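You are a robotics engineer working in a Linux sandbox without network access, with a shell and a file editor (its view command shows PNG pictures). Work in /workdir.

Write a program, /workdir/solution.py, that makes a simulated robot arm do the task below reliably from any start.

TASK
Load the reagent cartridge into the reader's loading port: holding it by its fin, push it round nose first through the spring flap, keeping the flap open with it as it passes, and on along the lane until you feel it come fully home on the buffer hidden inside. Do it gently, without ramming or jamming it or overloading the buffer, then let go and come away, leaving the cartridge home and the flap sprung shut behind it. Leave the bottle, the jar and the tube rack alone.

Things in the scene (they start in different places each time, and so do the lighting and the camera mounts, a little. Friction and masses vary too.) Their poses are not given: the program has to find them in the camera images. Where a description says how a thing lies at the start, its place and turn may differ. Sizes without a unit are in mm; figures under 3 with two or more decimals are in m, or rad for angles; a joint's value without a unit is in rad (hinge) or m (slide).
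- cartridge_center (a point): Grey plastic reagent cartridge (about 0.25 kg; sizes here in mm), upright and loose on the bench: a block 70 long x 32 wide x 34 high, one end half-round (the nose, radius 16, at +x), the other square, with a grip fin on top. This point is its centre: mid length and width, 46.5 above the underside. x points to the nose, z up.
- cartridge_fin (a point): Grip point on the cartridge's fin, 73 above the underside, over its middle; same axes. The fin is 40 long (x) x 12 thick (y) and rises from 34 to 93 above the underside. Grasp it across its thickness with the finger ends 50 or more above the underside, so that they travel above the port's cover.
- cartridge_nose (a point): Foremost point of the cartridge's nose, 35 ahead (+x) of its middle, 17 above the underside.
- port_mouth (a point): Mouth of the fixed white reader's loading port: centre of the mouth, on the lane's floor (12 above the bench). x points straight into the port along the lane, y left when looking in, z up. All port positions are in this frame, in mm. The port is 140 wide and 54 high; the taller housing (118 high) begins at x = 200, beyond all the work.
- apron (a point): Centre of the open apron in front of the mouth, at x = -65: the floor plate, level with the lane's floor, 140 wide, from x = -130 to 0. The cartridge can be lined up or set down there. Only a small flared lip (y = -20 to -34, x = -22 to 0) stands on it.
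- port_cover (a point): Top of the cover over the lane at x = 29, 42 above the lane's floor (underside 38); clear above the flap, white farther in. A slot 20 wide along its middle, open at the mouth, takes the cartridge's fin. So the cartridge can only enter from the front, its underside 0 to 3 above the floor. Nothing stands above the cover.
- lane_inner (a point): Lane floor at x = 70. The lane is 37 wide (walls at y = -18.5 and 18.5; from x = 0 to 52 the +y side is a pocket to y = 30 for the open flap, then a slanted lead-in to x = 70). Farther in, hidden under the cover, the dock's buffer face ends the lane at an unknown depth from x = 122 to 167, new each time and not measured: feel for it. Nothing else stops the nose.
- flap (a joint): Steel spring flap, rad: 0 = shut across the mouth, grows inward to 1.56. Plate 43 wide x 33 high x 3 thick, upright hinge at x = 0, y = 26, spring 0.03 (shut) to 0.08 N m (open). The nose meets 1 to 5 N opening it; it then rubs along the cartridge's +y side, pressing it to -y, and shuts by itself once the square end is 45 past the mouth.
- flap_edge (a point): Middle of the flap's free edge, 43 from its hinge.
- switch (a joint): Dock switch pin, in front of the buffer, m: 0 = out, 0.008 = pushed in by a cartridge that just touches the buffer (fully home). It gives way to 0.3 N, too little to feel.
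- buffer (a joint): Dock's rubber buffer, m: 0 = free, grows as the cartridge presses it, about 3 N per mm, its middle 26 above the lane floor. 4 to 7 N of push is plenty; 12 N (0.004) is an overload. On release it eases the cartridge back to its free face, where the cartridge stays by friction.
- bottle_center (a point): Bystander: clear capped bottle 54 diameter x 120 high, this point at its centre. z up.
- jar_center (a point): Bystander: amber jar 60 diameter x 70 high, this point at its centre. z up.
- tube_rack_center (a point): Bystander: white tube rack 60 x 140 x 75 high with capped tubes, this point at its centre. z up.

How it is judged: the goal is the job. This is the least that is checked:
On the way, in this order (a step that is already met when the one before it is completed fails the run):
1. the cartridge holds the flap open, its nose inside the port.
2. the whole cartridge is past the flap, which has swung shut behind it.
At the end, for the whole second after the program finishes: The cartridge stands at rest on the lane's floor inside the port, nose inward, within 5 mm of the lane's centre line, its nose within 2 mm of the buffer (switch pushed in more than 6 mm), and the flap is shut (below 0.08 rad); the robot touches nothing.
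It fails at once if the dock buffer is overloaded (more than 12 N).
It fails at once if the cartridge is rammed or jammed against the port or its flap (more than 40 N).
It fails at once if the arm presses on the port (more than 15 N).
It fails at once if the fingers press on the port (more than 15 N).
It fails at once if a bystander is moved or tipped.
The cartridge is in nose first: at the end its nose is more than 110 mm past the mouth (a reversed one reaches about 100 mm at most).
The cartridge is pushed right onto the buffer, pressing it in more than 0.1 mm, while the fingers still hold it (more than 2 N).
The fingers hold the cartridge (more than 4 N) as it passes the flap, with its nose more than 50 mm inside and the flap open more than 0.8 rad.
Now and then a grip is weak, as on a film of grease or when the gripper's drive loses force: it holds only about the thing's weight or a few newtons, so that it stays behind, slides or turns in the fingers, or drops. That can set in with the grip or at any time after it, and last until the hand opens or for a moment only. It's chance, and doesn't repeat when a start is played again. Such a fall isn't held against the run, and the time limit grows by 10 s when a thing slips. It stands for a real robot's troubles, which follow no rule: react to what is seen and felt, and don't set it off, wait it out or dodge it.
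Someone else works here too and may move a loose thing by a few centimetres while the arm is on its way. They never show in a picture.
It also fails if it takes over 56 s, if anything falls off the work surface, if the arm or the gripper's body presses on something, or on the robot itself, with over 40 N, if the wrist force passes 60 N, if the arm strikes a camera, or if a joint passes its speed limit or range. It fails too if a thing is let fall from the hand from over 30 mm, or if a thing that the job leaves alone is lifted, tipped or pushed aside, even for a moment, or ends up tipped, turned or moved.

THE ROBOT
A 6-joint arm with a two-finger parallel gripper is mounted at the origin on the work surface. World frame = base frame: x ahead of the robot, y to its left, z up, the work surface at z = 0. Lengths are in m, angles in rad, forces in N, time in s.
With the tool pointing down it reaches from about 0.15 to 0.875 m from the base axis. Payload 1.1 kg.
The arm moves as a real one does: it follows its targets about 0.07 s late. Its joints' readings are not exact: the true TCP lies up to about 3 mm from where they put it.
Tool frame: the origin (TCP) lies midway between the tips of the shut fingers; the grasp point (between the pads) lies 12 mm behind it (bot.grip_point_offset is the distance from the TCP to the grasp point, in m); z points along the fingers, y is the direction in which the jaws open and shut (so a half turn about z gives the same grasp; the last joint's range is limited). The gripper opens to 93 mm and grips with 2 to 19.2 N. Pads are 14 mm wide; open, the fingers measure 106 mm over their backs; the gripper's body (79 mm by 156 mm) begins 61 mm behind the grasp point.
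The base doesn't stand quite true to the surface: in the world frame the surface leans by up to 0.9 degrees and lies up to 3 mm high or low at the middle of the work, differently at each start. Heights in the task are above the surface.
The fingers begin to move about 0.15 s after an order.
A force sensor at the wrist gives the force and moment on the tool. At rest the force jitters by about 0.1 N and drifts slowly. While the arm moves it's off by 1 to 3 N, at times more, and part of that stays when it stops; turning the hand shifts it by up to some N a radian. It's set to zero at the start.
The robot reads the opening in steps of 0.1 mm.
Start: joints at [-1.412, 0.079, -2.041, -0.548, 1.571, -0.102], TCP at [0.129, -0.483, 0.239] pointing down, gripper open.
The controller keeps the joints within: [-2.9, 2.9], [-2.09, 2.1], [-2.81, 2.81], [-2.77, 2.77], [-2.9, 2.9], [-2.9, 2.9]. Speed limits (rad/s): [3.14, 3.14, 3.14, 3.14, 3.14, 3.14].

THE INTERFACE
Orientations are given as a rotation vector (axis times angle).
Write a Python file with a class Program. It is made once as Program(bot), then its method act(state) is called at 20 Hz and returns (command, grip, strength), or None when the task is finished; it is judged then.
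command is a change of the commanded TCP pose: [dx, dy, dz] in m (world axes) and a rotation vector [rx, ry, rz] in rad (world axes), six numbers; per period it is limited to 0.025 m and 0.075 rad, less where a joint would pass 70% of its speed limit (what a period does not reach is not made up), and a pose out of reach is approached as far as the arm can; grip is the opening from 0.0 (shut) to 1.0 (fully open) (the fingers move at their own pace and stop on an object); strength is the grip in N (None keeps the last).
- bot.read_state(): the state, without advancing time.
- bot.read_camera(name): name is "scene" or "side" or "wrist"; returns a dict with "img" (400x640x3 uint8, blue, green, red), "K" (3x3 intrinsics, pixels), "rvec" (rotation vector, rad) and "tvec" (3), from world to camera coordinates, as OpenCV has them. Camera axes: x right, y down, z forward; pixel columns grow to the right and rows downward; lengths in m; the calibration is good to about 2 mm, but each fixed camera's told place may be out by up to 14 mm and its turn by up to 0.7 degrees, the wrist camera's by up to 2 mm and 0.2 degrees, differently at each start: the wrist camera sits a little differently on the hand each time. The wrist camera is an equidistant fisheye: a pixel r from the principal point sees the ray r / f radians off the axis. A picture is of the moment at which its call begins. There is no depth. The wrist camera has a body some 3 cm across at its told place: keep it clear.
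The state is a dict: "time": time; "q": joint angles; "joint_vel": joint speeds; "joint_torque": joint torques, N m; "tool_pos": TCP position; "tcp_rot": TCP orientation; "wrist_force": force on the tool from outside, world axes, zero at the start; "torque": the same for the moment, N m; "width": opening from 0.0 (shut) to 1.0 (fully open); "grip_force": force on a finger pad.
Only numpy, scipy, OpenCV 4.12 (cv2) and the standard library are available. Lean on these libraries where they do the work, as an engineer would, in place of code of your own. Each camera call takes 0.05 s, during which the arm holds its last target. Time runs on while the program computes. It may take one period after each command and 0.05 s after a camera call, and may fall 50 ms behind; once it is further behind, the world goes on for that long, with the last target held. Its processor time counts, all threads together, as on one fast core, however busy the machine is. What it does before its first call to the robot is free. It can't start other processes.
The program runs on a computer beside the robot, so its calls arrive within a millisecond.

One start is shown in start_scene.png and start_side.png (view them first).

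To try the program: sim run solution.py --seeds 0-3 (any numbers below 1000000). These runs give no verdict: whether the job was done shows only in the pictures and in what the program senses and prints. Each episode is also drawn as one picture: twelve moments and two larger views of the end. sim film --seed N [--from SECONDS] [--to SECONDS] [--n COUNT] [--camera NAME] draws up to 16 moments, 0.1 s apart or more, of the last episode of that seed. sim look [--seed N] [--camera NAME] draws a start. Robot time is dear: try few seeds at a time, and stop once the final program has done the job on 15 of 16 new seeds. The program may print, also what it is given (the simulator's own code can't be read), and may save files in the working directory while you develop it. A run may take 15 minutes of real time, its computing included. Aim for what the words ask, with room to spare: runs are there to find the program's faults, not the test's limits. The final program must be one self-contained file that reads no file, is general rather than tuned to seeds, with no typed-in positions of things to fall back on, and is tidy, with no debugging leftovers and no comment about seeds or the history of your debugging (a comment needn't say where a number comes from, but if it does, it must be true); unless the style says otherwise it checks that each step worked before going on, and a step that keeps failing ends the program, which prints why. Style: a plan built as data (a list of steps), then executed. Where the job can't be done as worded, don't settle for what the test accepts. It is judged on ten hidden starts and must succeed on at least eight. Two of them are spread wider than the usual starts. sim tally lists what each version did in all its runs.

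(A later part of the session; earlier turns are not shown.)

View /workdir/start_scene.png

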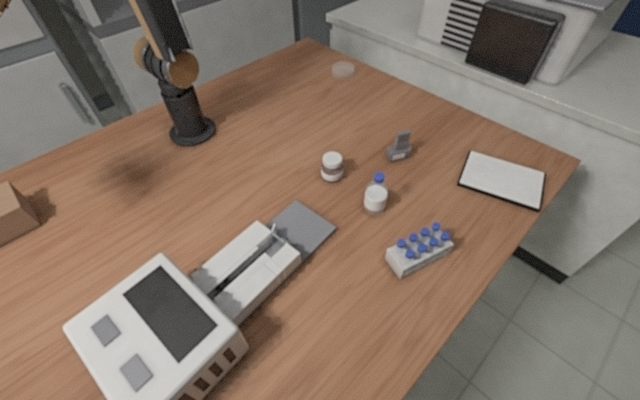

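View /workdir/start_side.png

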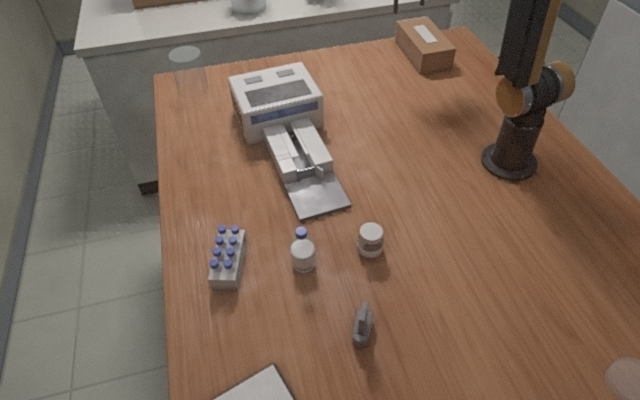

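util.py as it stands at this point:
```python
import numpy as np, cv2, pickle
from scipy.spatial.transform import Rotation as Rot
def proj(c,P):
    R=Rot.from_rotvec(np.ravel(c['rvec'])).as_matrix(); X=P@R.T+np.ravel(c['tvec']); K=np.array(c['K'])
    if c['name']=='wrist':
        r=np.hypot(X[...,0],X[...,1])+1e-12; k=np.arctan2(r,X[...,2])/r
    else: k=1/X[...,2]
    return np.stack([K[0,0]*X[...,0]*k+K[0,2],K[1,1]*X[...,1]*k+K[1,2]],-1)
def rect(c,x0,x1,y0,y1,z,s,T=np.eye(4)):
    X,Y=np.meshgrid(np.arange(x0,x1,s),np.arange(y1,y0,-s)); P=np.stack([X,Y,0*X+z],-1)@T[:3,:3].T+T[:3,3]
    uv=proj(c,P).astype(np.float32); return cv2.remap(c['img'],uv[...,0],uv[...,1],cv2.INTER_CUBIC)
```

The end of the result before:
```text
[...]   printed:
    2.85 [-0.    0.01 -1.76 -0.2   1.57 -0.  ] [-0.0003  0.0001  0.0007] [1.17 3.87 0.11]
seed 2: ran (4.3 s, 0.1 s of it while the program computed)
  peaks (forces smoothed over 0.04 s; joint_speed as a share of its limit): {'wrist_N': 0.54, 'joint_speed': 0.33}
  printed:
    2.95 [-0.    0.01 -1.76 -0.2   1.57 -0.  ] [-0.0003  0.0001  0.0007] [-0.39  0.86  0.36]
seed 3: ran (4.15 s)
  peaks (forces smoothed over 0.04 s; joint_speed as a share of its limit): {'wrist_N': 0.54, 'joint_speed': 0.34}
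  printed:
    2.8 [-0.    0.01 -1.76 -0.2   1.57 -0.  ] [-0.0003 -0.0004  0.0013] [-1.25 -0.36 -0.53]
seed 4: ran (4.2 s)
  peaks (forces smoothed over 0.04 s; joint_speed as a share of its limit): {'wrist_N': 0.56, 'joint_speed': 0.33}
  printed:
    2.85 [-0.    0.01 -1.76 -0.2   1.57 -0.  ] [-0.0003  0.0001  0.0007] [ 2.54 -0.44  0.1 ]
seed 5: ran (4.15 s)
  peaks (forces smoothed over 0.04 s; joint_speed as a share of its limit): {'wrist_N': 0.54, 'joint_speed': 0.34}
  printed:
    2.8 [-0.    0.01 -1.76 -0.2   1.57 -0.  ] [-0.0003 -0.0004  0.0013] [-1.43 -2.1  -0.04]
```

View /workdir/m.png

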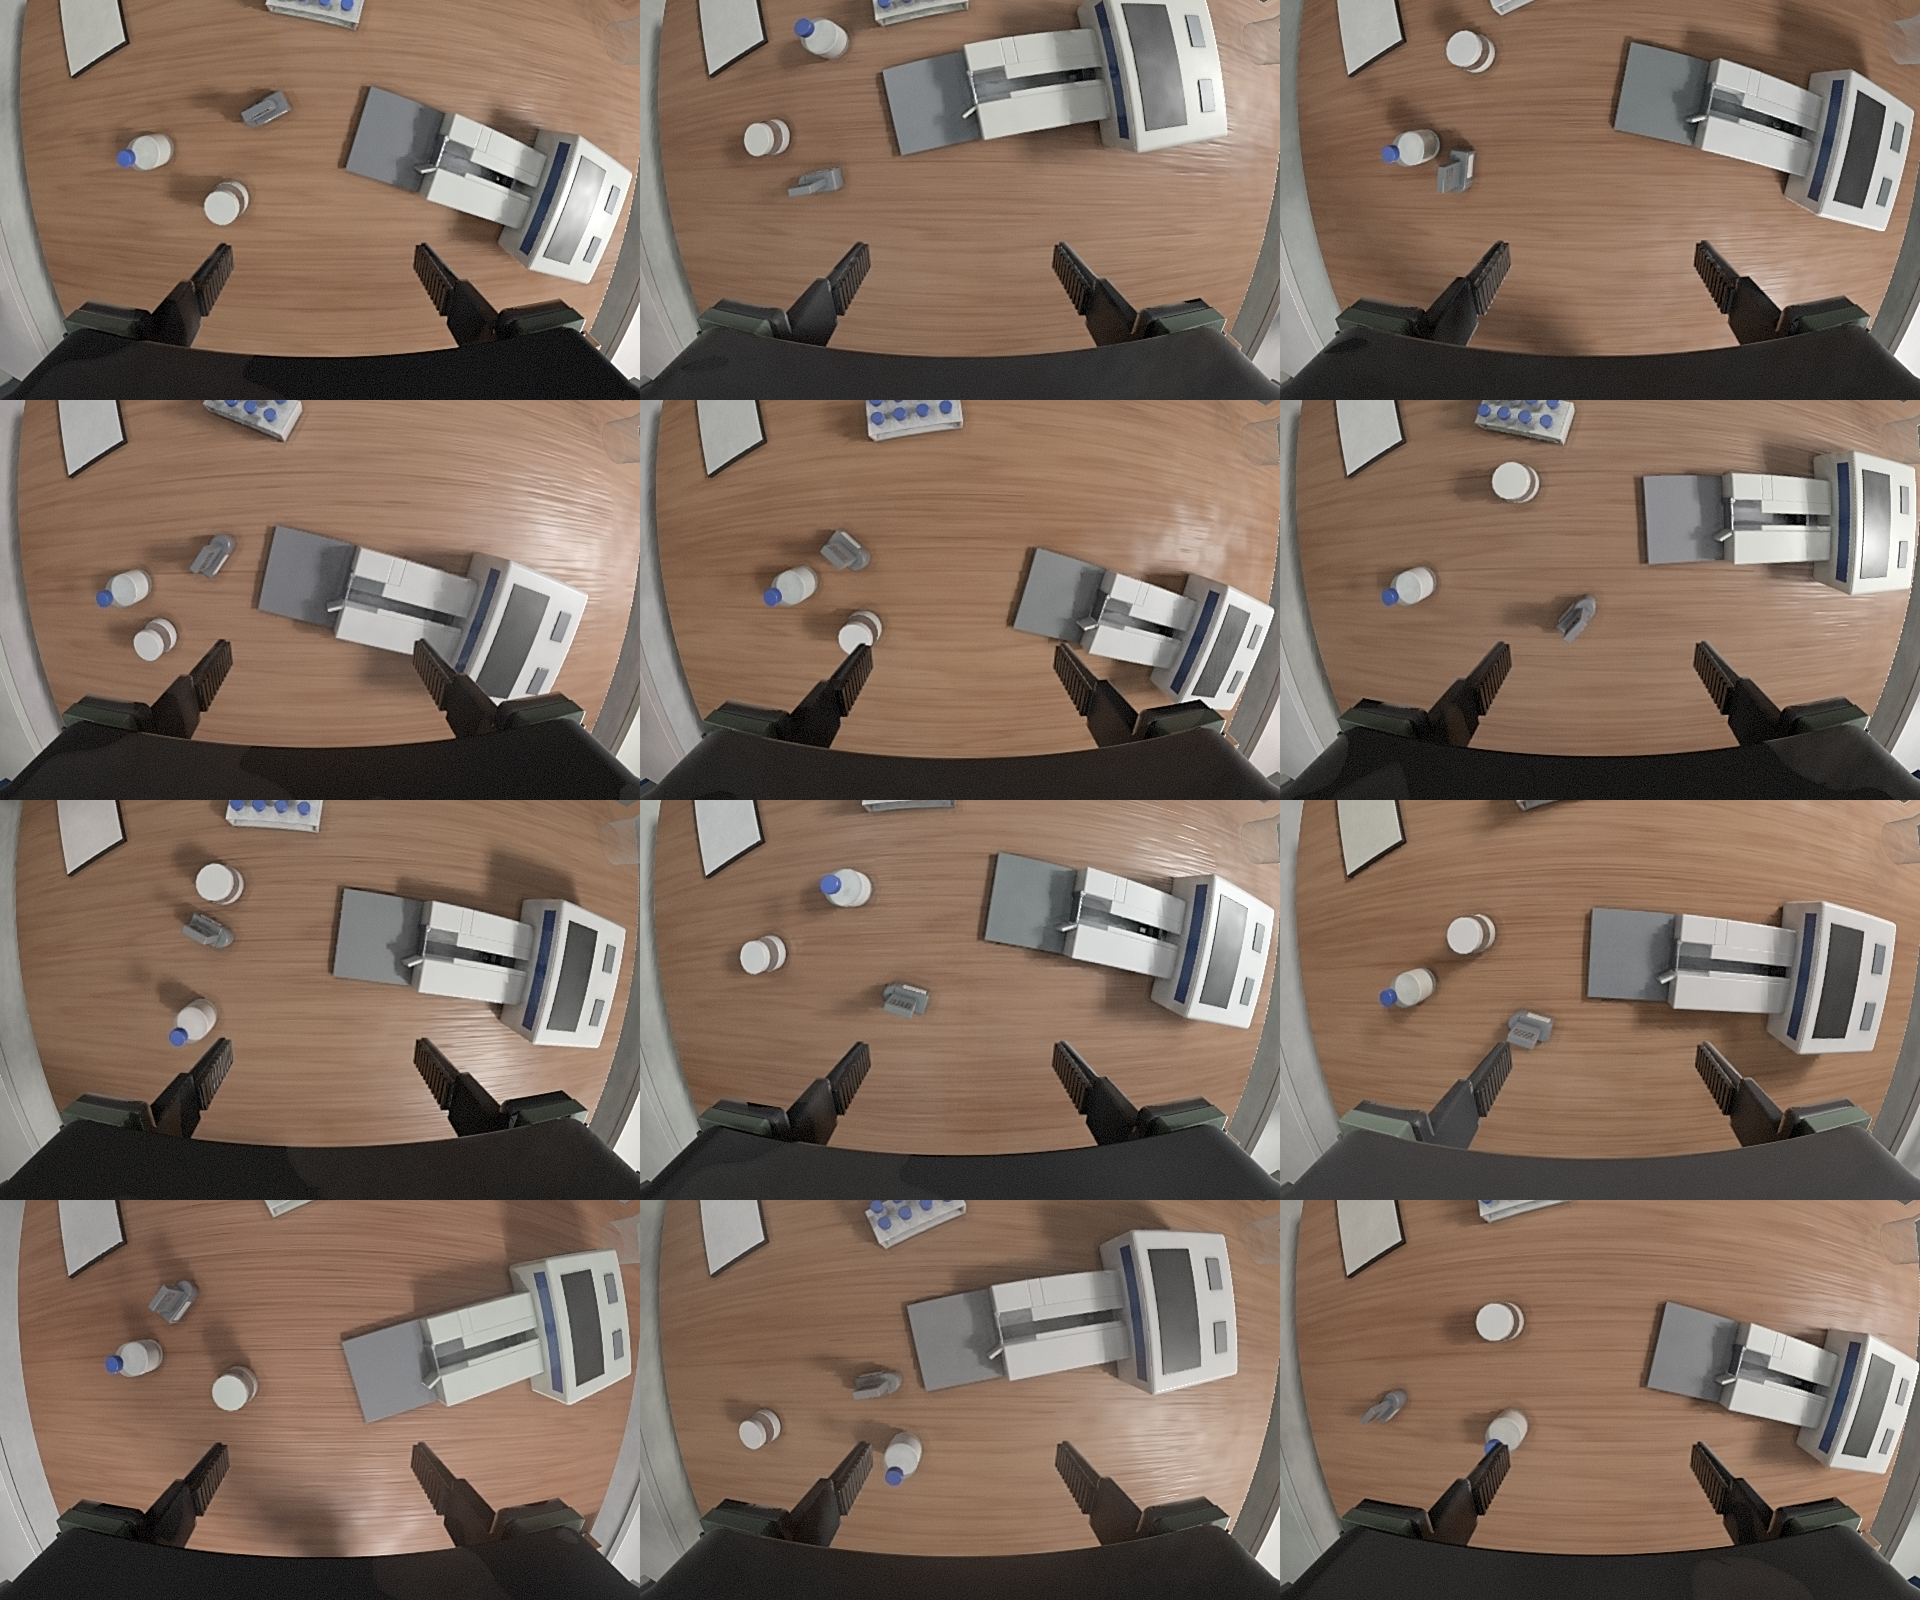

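```bash
cd /workdir; cat > t1.py <<'E'
from util import *
import glob
def wood(img):
    f=cv2.GaussianBlur(img.astype(np.float32),(0,0),0.8)
    b,g,r=cv2.split(f)
    c=(r-0.5*(g+b))/(r+40)
    ref=np.percentile(c[::4,::4],75)
    return c/ref,ref
out=[]
for f in sorted(glob.glob('s/*')):
    L=pickle.load(open(f,'rb')); row=[]
    for c in L:
        w,ref=wood(c['img']); row.append(cv2.applyColorMap(np.clip((w+.25)/1.5*255,0,255).astype(np.uint8),cv2.COLORMAP_JET)); print(round(ref,2),end=' ')
    out.append(np.hstack(row))
cv2.imwrite('m.png',np.vstack([out[i] for i in (3,4,8,9,10)]))
E
python3 t1.py
```

View /workdir/m.png

```text
0.24 0.27 0.24 0.22 0.25 0.22 0.23 0.26 0.24 0.23 0.25 0.23 0.24 0.28 0.25 0.22 0.22 0.22 0.22 0.23 0.23 0.22 0.23 0.22 0.24 0.28 0.25 0.23 0.26 0.24 0.22 0.24 0.22 0.23 0.26 0.25
```

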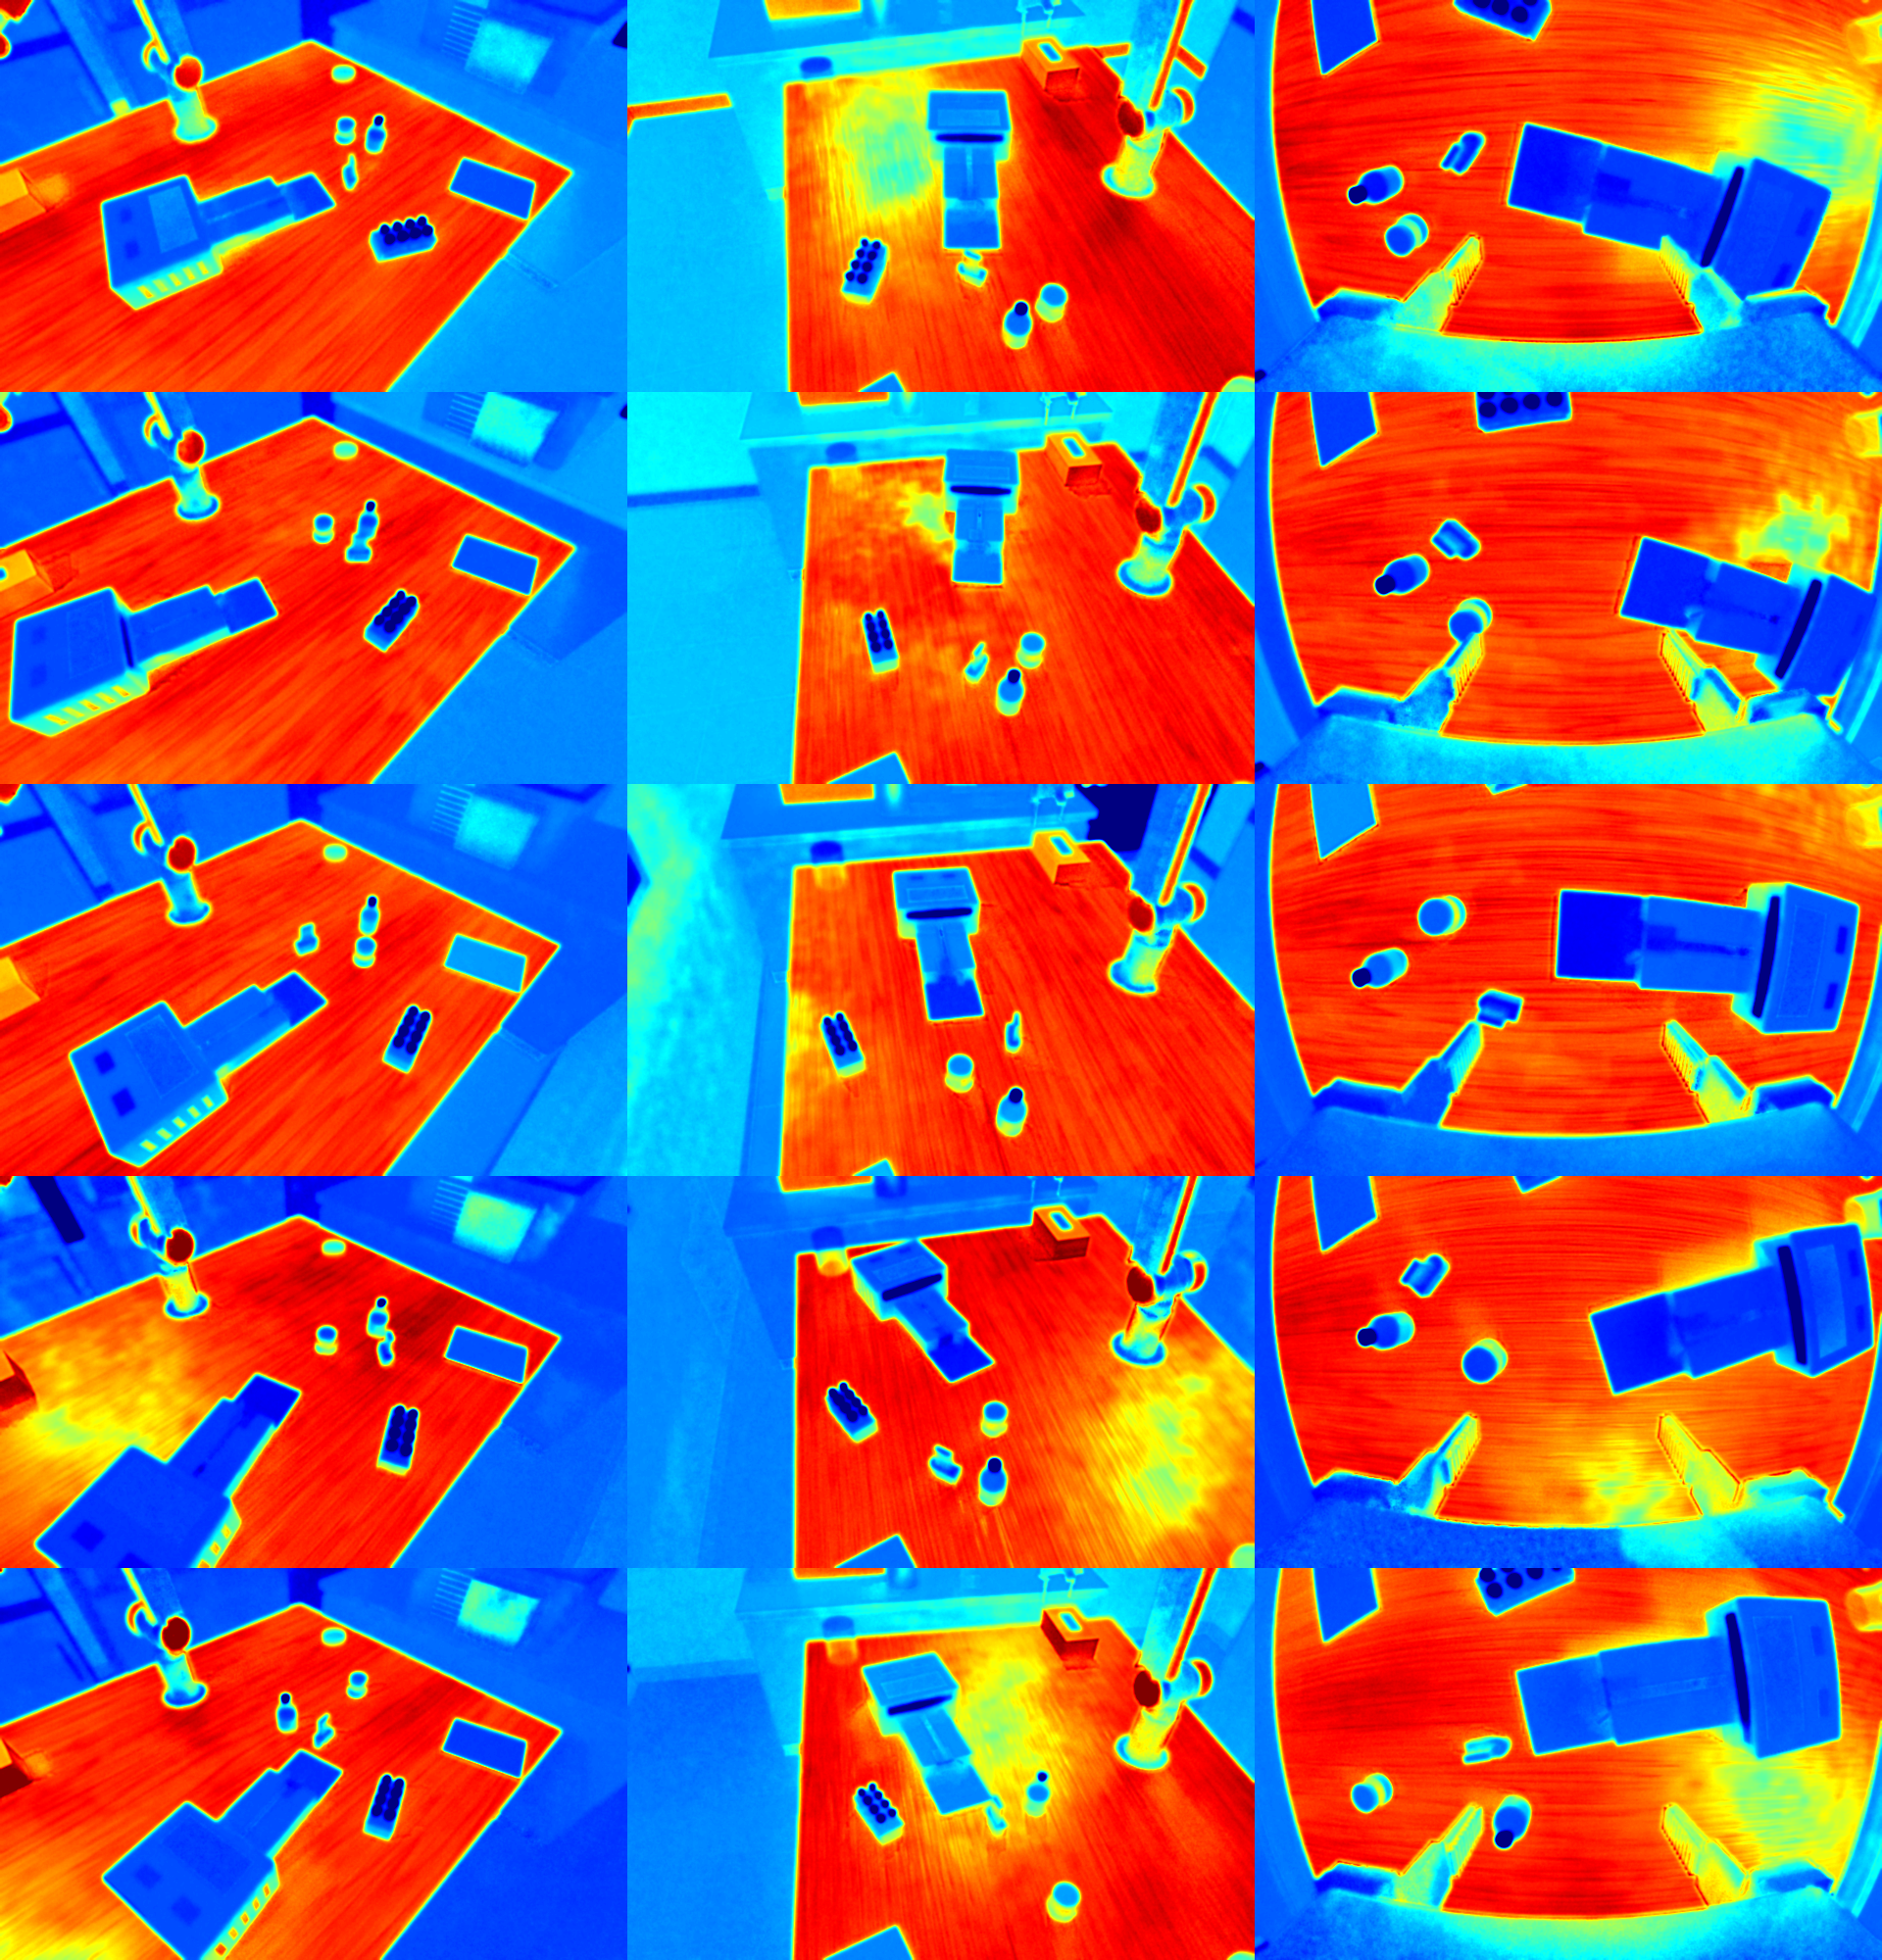

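```bash
cd /workdir; cat > part1.py <<'E'
"""Load the reagent cartridge into the reader's port, by sight and by feel.

The fixed cameras say roughly where things are; the wrist camera measures them by
fitting their known edges. The job itself is the list of steps PLAN at the end.
Lengths are in m, angles in rad and forces in N; model shapes are given in mm.
"""
from collections import namedtuple
from functools import cached_property

import cv2
import numpy as np
from scipy.optimize import least_squares
from scipy.sparse import coo_matrix
from scipy.sparse.csgraph import dijkstra
from scipy.spatial.transform import Rotation

cv2.setNumThreads(1)

MM = 1e-3
FLOOR = 0.012               # the lane's floor above the bench
BENCH = ((0.60, 0.0), (0.45, 0.70))     # middle and half size of the area in reach


# ---------------------------------------------------------------- poses

def pose(x=0.0, y=0.0, z=0.0, yaw=0.0, roll=0.0, pitch=0.0):
    T = np.eye(4)
    T[:3, :3] = Rotation.from_euler("xyz", [roll, pitch, yaw]).as_matrix()
    T[:3, 3] = x, y, z
    return T


def rigid(rotvec, position):
    T = np.eye(4)
    T[:3, :3] = Rotation.from_rotvec(np.ravel(rotvec)).as_matrix()
    T[:3, 3] = np.ravel(position)
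    return T


inv = np.linalg.inv


def apply(T, points):
    return points @ T[:3, :3].T + T[:3, 3]


def yaw_of(T):
    return np.arctan2(T[1, 0], T[0, 0])


def wrap(angle):
    return (angle + np.pi) % (2 * np.pi) - np.pi


def ramp(value, zero, one):
    return np.clip((value - zero) / (one - zero), 0.0, 1.0)


# The "hand" frame is the tool frame turned over: x to the camera's side, z up.
TOOL_IN_HAND = pose(roll=np.pi)


# ---------------------------------------------------------------- models

def line(a, b, z, spacing):
    """Rows (x, y, z, nx, ny) along a level edge; the normal is to the right of a -> b."""
    a, b = np.array(a, float), np.array(b, float)
    length = np.linalg.norm(b - a)
    n = max(2, round(length / spacing))
    xy = a + np.outer((np.arange(n) + 0.5) / n, b - a)
    dx, dy = (b - a) / length
    return np.c_[xy * MM, np.tile([z * MM, dy, -dx], (n, 1))]


def outline(corners, z, spacing):
    return np.vstack([line(a, b, z, spacing) for a, b in zip(corners, corners[1:])])


def block_outline(z):
    a = np.radians(np.linspace(-80, 80, 17))
    nose = np.c_[(19 + 16 * np.cos(a)) * MM, 16 * np.sin(a) * MM, 0 * a + z * MM, np.cos(a), np.sin(a)]
    return np.vstack([outline([(19, 16), (-35, 16)], z, 5), line((-35, 16), (-35, -16), z, 2.5),
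                      line((-35, -16), (19, -16), z, 5), nose])


# The cartridge's frame has its origin on the underside, below the middle.
FIN_ENDS = np.vstack([line((20, -5), (20, 5), 93, 1.5), line((-20, 5), (-20, -5), 93, 1.5)])
FIN_SIDES = np.vstack([line((-19, -6), (19, -6), 93, 3), line((19, 6), (-19, 6), 93, 3)])
CARTRIDGE_EDGES = np.vstack([FIN_ENDS, FIN_SIDES, block_outline(34), block_outline(0)])

COVER_EDGES = np.vstack([
    line((4, -70), (190, -70), 42, 6), line((190, 70), (4, 70), 42, 6),
    line((0, 68), (0, 34), 42, 3), line((0, -38), (0, -68), 42, 3),
    line((185, -10), (56, -10), 42, 5), line((56, 10), (185, 10), 42, 5),
    line((52, 28), (52, 12), 42, 4)])
APRON_EDGES = outline([(-25, 70), (-130, 70), (-130, -70), (-25, -70)], 0, 7)


def cartridge_edges_seen(edges, eye):
    """Those of the cartridge's edges that it does not itself hide from the point eye."""
    ray = eye - edges[:, :3] + 1e-9
    facing = (ray[:, :2] * edges[:, 3:]).sum(1) > 0
    t = (np.array([[[-20, -6, 34]], [[20, 6, 92]]]) * MM - edges[:, :3]) / ray
    enter, leave = t.min(0).max(1), t.max(0).min(1)
    behind_fin = (enter < leave) & (leave > 0)
    return edges[(facing | (edges[:, 2] > 0)) & ~behind_fin]


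# ---------------------------------------------------------------- pictures

class View:
    """One picture with its calibration. A wrist picture knows the hand's pose and opening."""

    def __init__(self, shot, hand=None, opening=None):
        self.img = shot["img"]
        self.K = np.asarray(shot["K"], float)
        self.T = rigid(shot["rvec"], shot["tvec"])
        self.eye = inv(self.T)[:3, 3]
        self.hand, self.opening = hand, opening

    def project(self, points):
        X = apply(self.T, points)
        if self.hand is None:
            scale = 1 / np.maximum(X[..., 2], 1e-3)
        else:
            r = np.hypot(X[..., 0], X[..., 1]) + 1e-9
            scale = np.arctan2(r, X[..., 2]) / r
        return X[..., :2] * scale[..., None] * np.diag(self.K)[:2] + self.K[:2, 2]

    @staticmethod
    def sample(image, uv):
        uv = np.ascontiguousarray(uv, np.float32)
        return cv2.remap(image, uv, None, cv2.INTER_LINEAR, borderMode=cv2.BORDER_REPLICATE)

    def plan_view(self, images, frame, xs, ys, z):
        """The images resampled on the plane z of frame, indexed [x, y]."""
        x, y = np.meshgrid(xs, ys, indexing="ij")
        uv = self.project(apply(frame, np.dstack([x, y, np.full_like(x, z)])))
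        return [self.sample(image, uv) for image in images]

    @cached_property
    def clear(self):
        """1 where the picture shows the scene, 0 on its rim and on the hand."""
        mask = np.zeros(self.img.shape[:2], np.uint8)
        mask[2:-2, 2:-2] = 1
        if self.hand is not None:
            w = self.opening / 2 / MM
            for x, ys, zs in ((7, (w, w + 7), (-1, 32)), (13, (w + 1, w + 17), (30, 62)),
                              (26, (w, w + 45), (62, 80)), (42, (0, 40), (73, 110)),
                              (42, (40, 85), (73, 110))):
                for side in (1, -1):
                    box = np.array([(a, side * b, c) for a in (-x, x) for b in ys for c in zs]) * MM
                    uv = self.project(apply(self.hand, box)).round().astype(np.int32)
                    cv2.fillConvexPoly(mask, cv2.convexHull(uv), 0)
        return mask.astype(np.float32)

    @cached_property
    def smooth(self):
        return cv2.GaussianBlur(self.img.astype(np.float32), (0, 0), 0.7)

    @cached_property
    def wood(self):
        """About 1 on the bench, in light or shade, and about 0 on grey or white things."""
        b, g, r = cv2.split(self.smooth)
        warmth = (r - 0.5 * (g + b)) / (r + 40)
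        return warmth / np.float32(max(np.percentile(warmth[::6, ::6], 75), 0.18))

    @cached_property
    def light(self):
        """Brightness as a multiple of the bench's."""
        grey = cv2.cvtColor(self.smooth, cv2.COLOR_BGR2GRAY)
        bench = grey[::6, ::6][self.wood[::6, ::6] > 0.7]
        return grey / np.float32(np.median(bench) if bench.size > 50 else np.median(grey))

    @cached_property
    def features(self):
        """The two channels in which edges are looked for."""
        return cv2.merge([self.light, 0.6 * self.wood])


def axis(half, step):
    n = int(round(half / step))
    return np.arange(-n, n + 1) * step


def search(probes, xs, ys, yaws, margin, step):
    """Slide and turn a model over plan views. probes(yaw) gives (map, x, y, weight) rows, and
    each map is margin cells larger than xs by ys all round. Returns scores [yaw, x, y]."""
    scores = np.zeros((len(yaws), len(xs), len(ys)), np.float32)
    for score, yaw in zip(scores, yaws):
        c, s = np.cos(yaw) / step, np.sin(yaw) / step
        for image, x, y, weight in probes(yaw):
            i, j = margin + round(c * x - s * y), margin + round(s * x + c * y)
            score += np.float32(weight) * image[i:i + len(xs), j:j + len(ys)]
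    return scores


def best_of(scores, frame, xs, ys, yaws):
    k, i, j = np.unravel_index(scores.argmax(), scores.shape)
    return frame @ pose(xs[i], ys[j], 0, yaws[k]), float(scores[k, i, j])


def search_port(views, frame, half, step, yaws):
    """Best place for a grey apron and a white, slotted cover with bench beside them."""
    xs, ys = axis(half[0], step), axis(half[1], step)
    margin = int(0.21 / step) + 1
    wide = [axis((len(a) // 2 + margin) * step, step) for a in (xs, ys)]
    maps = dict.fromkeys(("bench", "grey", "white", "dark"), 0)
    for view in views:
        wood, white = ramp(view.wood, 0.3, 0.7), ramp(view.light, 1.0, 1.4)
        plain, grey = (1 - wood) * white, (1 - wood) * (1 - white)
        layers = view.plan_view([wood * view.clear, grey * view.clear], frame, *wide, 0)
        layers += view.plan_view([plain * view.clear, grey * view.clear], frame, *wide, 0.042)
        for name, layer in zip(maps, layers):
            maps[name] = maps[name] + cv2.GaussianBlur(layer, (0, 0), 1.0) / len(views)
    groups = {
        "bench": [(x, y) for x in (-120, -80, -40) for y in (-84, 84)] + [(-144, y) for y in (-55, 0, 55)],
        "grey": [(x, y) for x in (-120, -75, -35) for y in (-60, 0, 60)],
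        "white": [(x, y) for x in (10, 70, 130, 170) for y in (-60, 60)] + [(90, -20), (90, 20)],
        "dark": [(x, 0) for x in (25, 70, 110, 150)]}
    rows = [(maps[name], x * MM, y * MM, 0.25 / len(points))
            for name, points in groups.items() for x, y in points]
    return best_of(search(lambda yaw: rows, xs, ys, yaws, margin, step), frame, xs, ys, yaws)


def cartridge_candidates(views, bench, port, count=4):
    """Places, best first, where something small and grey stands up from the bench."""
    step = 0.005
    xs, ys = axis(BENCH[1][0], step), axis(BENCH[1][1], step)
    total, weight = 0, 0
    for view in views:
        thing = ramp(view.wood, 0.8, 0.55) * view.clear
        other = np.maximum(ramp(view.light, 1.2, 1.5), ramp(view.wood, -0.3, -0.6))
        grey = thing * (1 - other) * ramp(view.light, 0.3, 0.5)
        layers = [view.plan_view([grey, thing * other, thing, view.clear], bench, xs, ys, z)
                  for z in (0.012, 0.034, 0.055, 0.080)]
        grey, other, thing, clear = np.mean(layers, axis=0)
        score = (cv2.GaussianBlur(grey, (0, 0), 1.0) - cv2.GaussianBlur(other, (0, 0), 3.0)
                 - cv2.blur(thing, (31, 31)))
        slack = 7 if view.hand is None else 3       # the fixed cameras' calibration is loose
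        total = total + cv2.GaussianBlur(cv2.dilate(score, np.ones((slack, slack))), (0, 0), 1.5) * clear
        weight = weight + clear
    score = total / np.maximum(weight, 2)
    x, y = np.meshgrid(xs, ys, indexing="ij")
    on_port = apply(inv(port) @ bench, np.dstack([x, y, 0 * x]))
    score[(abs(on_port[..., 0] - 0.035) < 0.17) & (abs(on_port[..., 1]) < 0.08)] = -1
    score[(abs(on_port[..., 0] - 0.31) < 0.14) & (abs(on_port[..., 1]) < 0.14)] = -1
    found = []
    for _ in range(count):
        i, j = np.unravel_index(score.argmax(), score.shape)
        found.append((bench @ pose(xs[i], ys[j]), float(score[i, j])))
        score[np.hypot(x - xs[i], y - ys[j]) < 0.06] = -1
    return found


def search_cartridge(view, frame, half, yaws, step=1.0 * MM):
    """Scores of an upright cartridge near frame, by its edges and its grey top."""
    xs, ys = axis(half[0], step), axis(half[1], step)
    margin = int(0.04 / step) + 1
    wide = [axis((len(a) // 2 + margin) * step, step) for a in (xs, ys)]
    directions = np.arange(12) * np.pi / 12
    grey = ramp(view.wood, 0.7, 0.4) * ramp(view.light, 1.75, 1.45) * ramp(view.wood, -0.9, -0.6)
    edge_maps, grey_maps = {}, {}
    for z in (0, 34, 93):
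        image, clear, grey_maps[z] = view.plan_view([view.features, view.clear, grey], frame, *wide, z * MM)
        gx, gy = (cv2.Sobel(image, -1, *order, scale=1 / 8) for order in ((0, 1), (1, 0)))
        xx, xy, yy = (cv2.GaussianBlur((a * b).sum(2) * clear, (0, 0), 0.6)
                      for a, b in ((gx, gx), (gx, gy), (gy, gy)))
        strength = np.tanh(np.sqrt(xx + yy) / 0.07) / (xx + yy + 1e-9)
        edge_maps[z] = [strength * np.maximum((xx - yy) * np.float32(np.cos(2 * a))
                                              + xy * np.float32(2 * np.sin(2 * a)), 0) for a in directions]
    top = [(93, x, 0) for x in (-15, 0, 15)] + [(34, x, y) for x in (-30, -5, 22) for y in (-11, 11)]

    def probes(yaw):
        edges = cartridge_edges_seen(CARTRIDGE_EDGES, apply(inv(frame @ pose(yaw=yaw)), view.eye))
        bins = np.round((np.arctan2(edges[:, 4], edges[:, 3]) + yaw) * 12 / np.pi).astype(int) % 12
        return ([(edge_maps[round(z / MM)][k], x, y, 0.7 / len(edges))
                 for (x, y, z), k in zip(edges[:, :3].tolist(), bins)]
                + [(grey_maps[z], x * MM, y * MM, 0.3 / len(top)) for z, x, y in top])

    return best_of(search(probes, xs, ys, yaws, margin, step), frame, xs, ys, yaws)


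def fit_edges(sights, start, spread, reaches=(5, 3, 2)):
    """Refine a pose so that model edges lie on the pictures' edges.

    sights is a list of (view, edges, channel weights); spread holds the start's uncertainty
    in each of pose()'s arguments. Returns the pose and the share of edge points that fit."""
    spread, change = np.array(spread), np.zeros(6)
    for reach in reaches:
        T, matches = start @ pose(*change * spread), []
        offsets = np.arange(-reach - 1, reach + 1.1, 0.5)
        for view, edges, weights in sights:
            points = edges[:, :3]
            uv = view.project(apply(T, points))
            along = view.project(apply(T, points + np.c_[-edges[:, 4], edges[:, 3], 0 * edges[:, 2]] * MM)) - uv
            along /= np.linalg.norm(along, axis=1)[:, None]
            normal = np.c_[along[:, 1], -along[:, 0]]
            across = uv[:, None] + normal[:, None] * offsets[:, None]
            profile = sum(view.sample(view.features, across + k * along[:, None]) for k in (-1, 0, 1)) / 3
            slope = np.linalg.norm((profile[:, 2:] - profile[:, :-2]) * weights, axis=2)
            peak = 1 + (slope * np.exp(-0.5 * (offsets[1:-1] / reach) ** 2))[:, 1:-1].argmax(1)
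            a, b, c = (slope[np.arange(len(peak)), peak + k] for k in (-1, 0, 1))
            shift = offsets[peak + 1] + 0.5 * np.clip((c - a) / np.maximum(4 * b - 2 * a - 2 * c, 1e-6), -1, 1)
            seen = view.sample(view.clear, across).min(1) > 0.5
            trust = ramp(b, 0.015, 0.07)
            matches.append((view, *(v[seen] for v in (points, uv + normal * shift[:, None], normal, trust))))

        def misses(change):
            T = start @ pose(*change * spread)
            return np.concatenate([((view.project(apply(T, points)) - uv) * normal).sum(1)
                                   for view, points, uv, normal, _ in matches])

        trust = np.concatenate([m[4] for m in matches])
        if len(trust) < 12:
            return start, 0.0
        for _ in range(2):
            weight = trust / np.sqrt(1 + (misses(change) / (0.3 * reach)) ** 2)
            change = least_squares(lambda c: np.r_[weight * misses(c), c], change, method="lm", xtol=1e-3, ftol=1e-3).x
    return start @ pose(*change * spread), float(np.mean((abs(misses(change)) < 1.0) & (trust > 0.3)))


def fit_port(views, start, spread):
    sights = [(view, edges, weights) for view in views
              for edges, weights in ((COVER_EDGES, (1, 0.5)), (APRON_EDGES, (0, 1)))]
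    return fit_edges(sights, start, spread, (8, 4, 2))


def fit_cartridge(views, start, spread):
    sights = [(view, cartridge_edges_seen(CARTRIDGE_EDGES, apply(inv(start), view.eye)), (1, 1))
              for view in views]
    return fit_edges(sights, start, spread, (4, 2.5, 2))
E
cat > dbg.py <<'E'
from part1 import *
import pickle,glob,time
np.set_printoptions(precision=2,suppress=True,linewidth=200)
def V(c):
    st=c['state']
    if c['name']!='wrist': return View(c)
    return View(c,rigid(st['tcp_rot'],st['tool_pos'])@TOOL_IN_HAND,st['width']*.093)
def show(T): return np.r_[T[:3,3]*1e3,Rotation.from_matrix(T[:3,:3]).as_euler('xyz',degrees=True)]
def draw(v,items,k=1):
    im=cv2.resize((v.img*(0.6+0.4*v.clear[...,None])).astype(np.uint8),None,fx=k,fy=k,interpolation=cv2.INTER_CUBIC)
    for T,E in items:
        for p in v.project(apply(T,E[:,:3])):
            if abs(p).max()<5000: cv2.circle(im,tuple(((p+.5)*k-.5).round().astype(int).tolist()),0 if k==1 else 1,(0,255,0),-1)
    return im
PE=np.vstack([COVER_EDGES,APRON_EDGES])
E
cat > t2.py <<'E'
from dbg import *
ims=[]
for f in sorted(glob.glob('s/*')):
    a,b,w=[V(c) for c in pickle.load(open(f,'rb'))]
    t=time.process_time()
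    P,s=search_port([a,b],pose(*BENCH[0],FLOOR),BENCH[1],.008,np.radians(np.arange(0,360,5))); t1=time.process_time()
    P2,s2=search_port([w],P,(.04,.04),.003,np.radians(np.arange(-10,10.1,1.5)))
    P3,q=fit_port([w],P2,[.01,.01,.003,.05,.01,.01]); t2=time.process_time()
    print(show(inv(P3)@P)[[0,1,5]],round(s,2),show(inv(P3)@P2)[[0,1,5]],round(s2,2),show(P3),round(q,2),round(t1-t,2),round(t2-t1,2))
    B=pose(*BENCH[0]); C=cartridge_candidates([a,b],B,P3);  t3=time.process_time(); C3=cartridge_candidates([a,b,w],B,P3); t4=time.process_time()
    c,sc=search_cartridge(w,C3[0][0],(.04,.04),np.radians(np.arange(0,360,8)),.0015); t5=time.process_time()
    c2,q=fit_cartridge([w],c,[.005,.005,.002,.1,1e-4,1e-4]); t6=time.process_time()
    print('    ',[(int(np.linalg.norm((k-c)[:2,3])*1e3),round(s,2)) for k,s in C],[(int(np.linalg.norm((k-c)[:2,3])*1e3),round(s,2)) for k,s in C3],show(c2)[[0,1,2,5]],round(sc,2),round(q,2),np.diff([t2,t3,t4,t5,t6]))
    im=draw(w,[(P3,PE),(c2,CARTRIDGE_EDGES)]); ims.append(im)
cv2.imwrite('m.png',np.vstack([np.hstack(ims[i:i+3]) for i in range(0,12,3)]))
E
OMP_NUM_THREADS=1 python3 t2.py
```

View /workdir/m.png

```text
[9.06 6.47 1.44] 0.62 [-2.86  3.17 -1.06] 0.92 [ 532.36 -133.48   12.53    0.09    0.29 -106.44] 0.98 2.19 0.06
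     [(7, 0.76), (424, 0.55), (636, 0.55), (397, 0.45)] [(10, 0.79), (424, 0.55), (636, 0.55), (397, 0.45)] [596.61 132.4    0.01 116.37] 0.82 0.77 [0.21 0.09 0.09 0.02]
[-3.79 24.69  8.88] 0.65 [-3.52  3.48 -1.12] 0.64 [ 586.11 -256.89   13.06   -0.19   -0.13   -3.88] 0.1 0.16 0.06
     [(9, 0.77), (614, 0.46), (51, 0.4), (580, 0.38)] [(20, 0.79), (39, 0.53), (614, 0.46), (179, 0.4)] [487.49 286.3   -1.04  97.3 ] 0.82 0.76 [0.08 0.1  0.08 0.03]
[-0.55  4.54  0.85] 0.83 [-3.51  1.5  -0.15] 0.95 [ 611.39 -111.75   18.98    0.31    0.58 -100.85] 0.98 0.08 0.06
     [(4, 0.59), (614, 0.47), (367, 0.47), (481, 0.41)] [(4, 0.61), (614, 0.47), (969, 0.44), (926, 0.44)] [504.84 281.04  -1.27 168.85] 0.8 0.67 [0.07 0.08 0.07 0.02]
[-6.71 -3.89 -0.75] 0.7 [-3.64  2.07 -0.25] 0.85 [ 474.14    8.51   16.66   -0.32    0.17 -104.25] 0.97 0.08 0.05
     [(15, 0.69), (508, 0.56), (449, 0.48), (477, 0.46)] [(7, 0.73), (508, 0.56), (449, 0.48), (477, 0.46)] [531.37 215.34  -0.93 -38.66] 0.79 0.89 [0.14 0.1  0.1  0.02]
[ 1.35 15.6  -0.84] 0.66 [-4.56 21.69 -9.34] 0.57 [ 449.21 -146.88   13.71   -0.03   -0.06 -104.16] 0.57 0.09 0.06
     [(9, 0.7), (561, 0.47), (466, 0.44), (515, 0.44)] [(5, 0.73), (561, 0.47), (466, 0.44), (515, 0.44)] [ 535.63  227.18   -0.76 -133.76] 0.8 0.8 [0.07 0.09 0.09 0.03]
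[0.9  1.07 0.83] 0.67 [ 3.99 -4.88  1.33] 0.87 [ 590.86 -151.2    13.16    0.22    0.78  -85.83] 0.99 0.11 0.07
     [(10, 0.74), (577, 0.49), (50, 0.48), (604, 0.45)] [(17, 0.78), (43, 0.57), (577, 0.49), (604, 0.45)] [429.76  84.73  -0.   -42.47] 0.6 0.89 [0.09 0.1  0.09 0.03]
[-3.59 -2.87  1.92] 0.76 [-0.7   0.23  0.92] 0.9 [ 546.42 -107.91   11.92    0.06    0.97  -96.92] 0.98 1.16 0.06
     [(11, 0.69), (537, 0.48), (519, 0.47), (420, 0.47)] [(6, 0.71), (537, 0.48), (519, 0.47), (420, 0.47)] [ 567.35  221.84   -1.16 -118.53] 0.8 0.82 [0.41 0.12 0.1  0.02]
[-6.48 -0.28  3.89] 0.65 [-0.7   3.12 -1.61] 0.91 [ 599.27 -126.5    15.4     0.      0.98  -98.89] 0.98 0.19 0.07
     [(19, 0.78), (40, 0.59), (553, 0.48), (566, 0.44)] [(9, 0.8), (553, 0.48), (566, 0.44), (533, 0.4)] [459.66 135.81  -0.49  72.68] 0.83 0.77 [0.08 0.09 0.09 0.03]
[-8.68  4.88 -1.72] 0.77 [-2.87 -1.3   0.28] 0.94 [522.67 -64.47  18.44  -0.37   0.68 -93.29] 0.98 1.58 0.12
     [(21, 0.75), (38, 0.56), (232, 0.46), (269, 0.35)] [(16, 0.74), (43, 0.51), (616, 0.31), (229, 0.31)] [410.02 164.9    0.17  72.22] 0.49 0.84 [0.22 0.11 0.11 0.03]
[9.58 5.37 2.05] 0.77 [ 6.69  2.26 -1.95] 0.87 [ 519.95 -128.54   13.8    -0.37    0.18  -72.06] 0.98 0.1 0.07
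     [(2, 0.67), (514, 0.47), (464, 0.45), (356, 0.44)] [(3, 0.71), (514, 0.47), (929, 0.45), (464, 0.45)] [622.41 277.87  -1.24 -45.19] 0.83 0.82 [0.27 0.1  0.1  0.02]
[-15.63  -0.07   6.2 ] 0.61 [ 5.57 -0.78 -2.3 ] 0.61 [ 641.73 -190.37   10.58   -0.12    0.04 -156.2 ] 0.16 0.1 0.07
     [(26, 0.65), (549, 0.47), (513, 0.45), (532, 0.42)] [(16, 0.7), (549, 0.47), (513, 0.45), (146, 0.43)] [483.23 178.99  -0.6  -81.63] 0.79 0.9 [0.07 0.23 0.1  0.03]
[-14.2   -0.42   1.68] 0.72 [3.79 0.1  0.68] 0.9 [ 517.54 -166.02   14.29   -0.15    0.61 -101.69] 0.98 0.1 0.06
     [(9, 0.74), (59, 0.64), (780, 0.54), (740, 0.44)] [(8, 0.76), (51, 0.64), (780, 0.54), (740, 0.44)] [442.43 447.21   0.25 -56.18] 0.7 0.8 [0.18 0.09 0.09 0.03]
```

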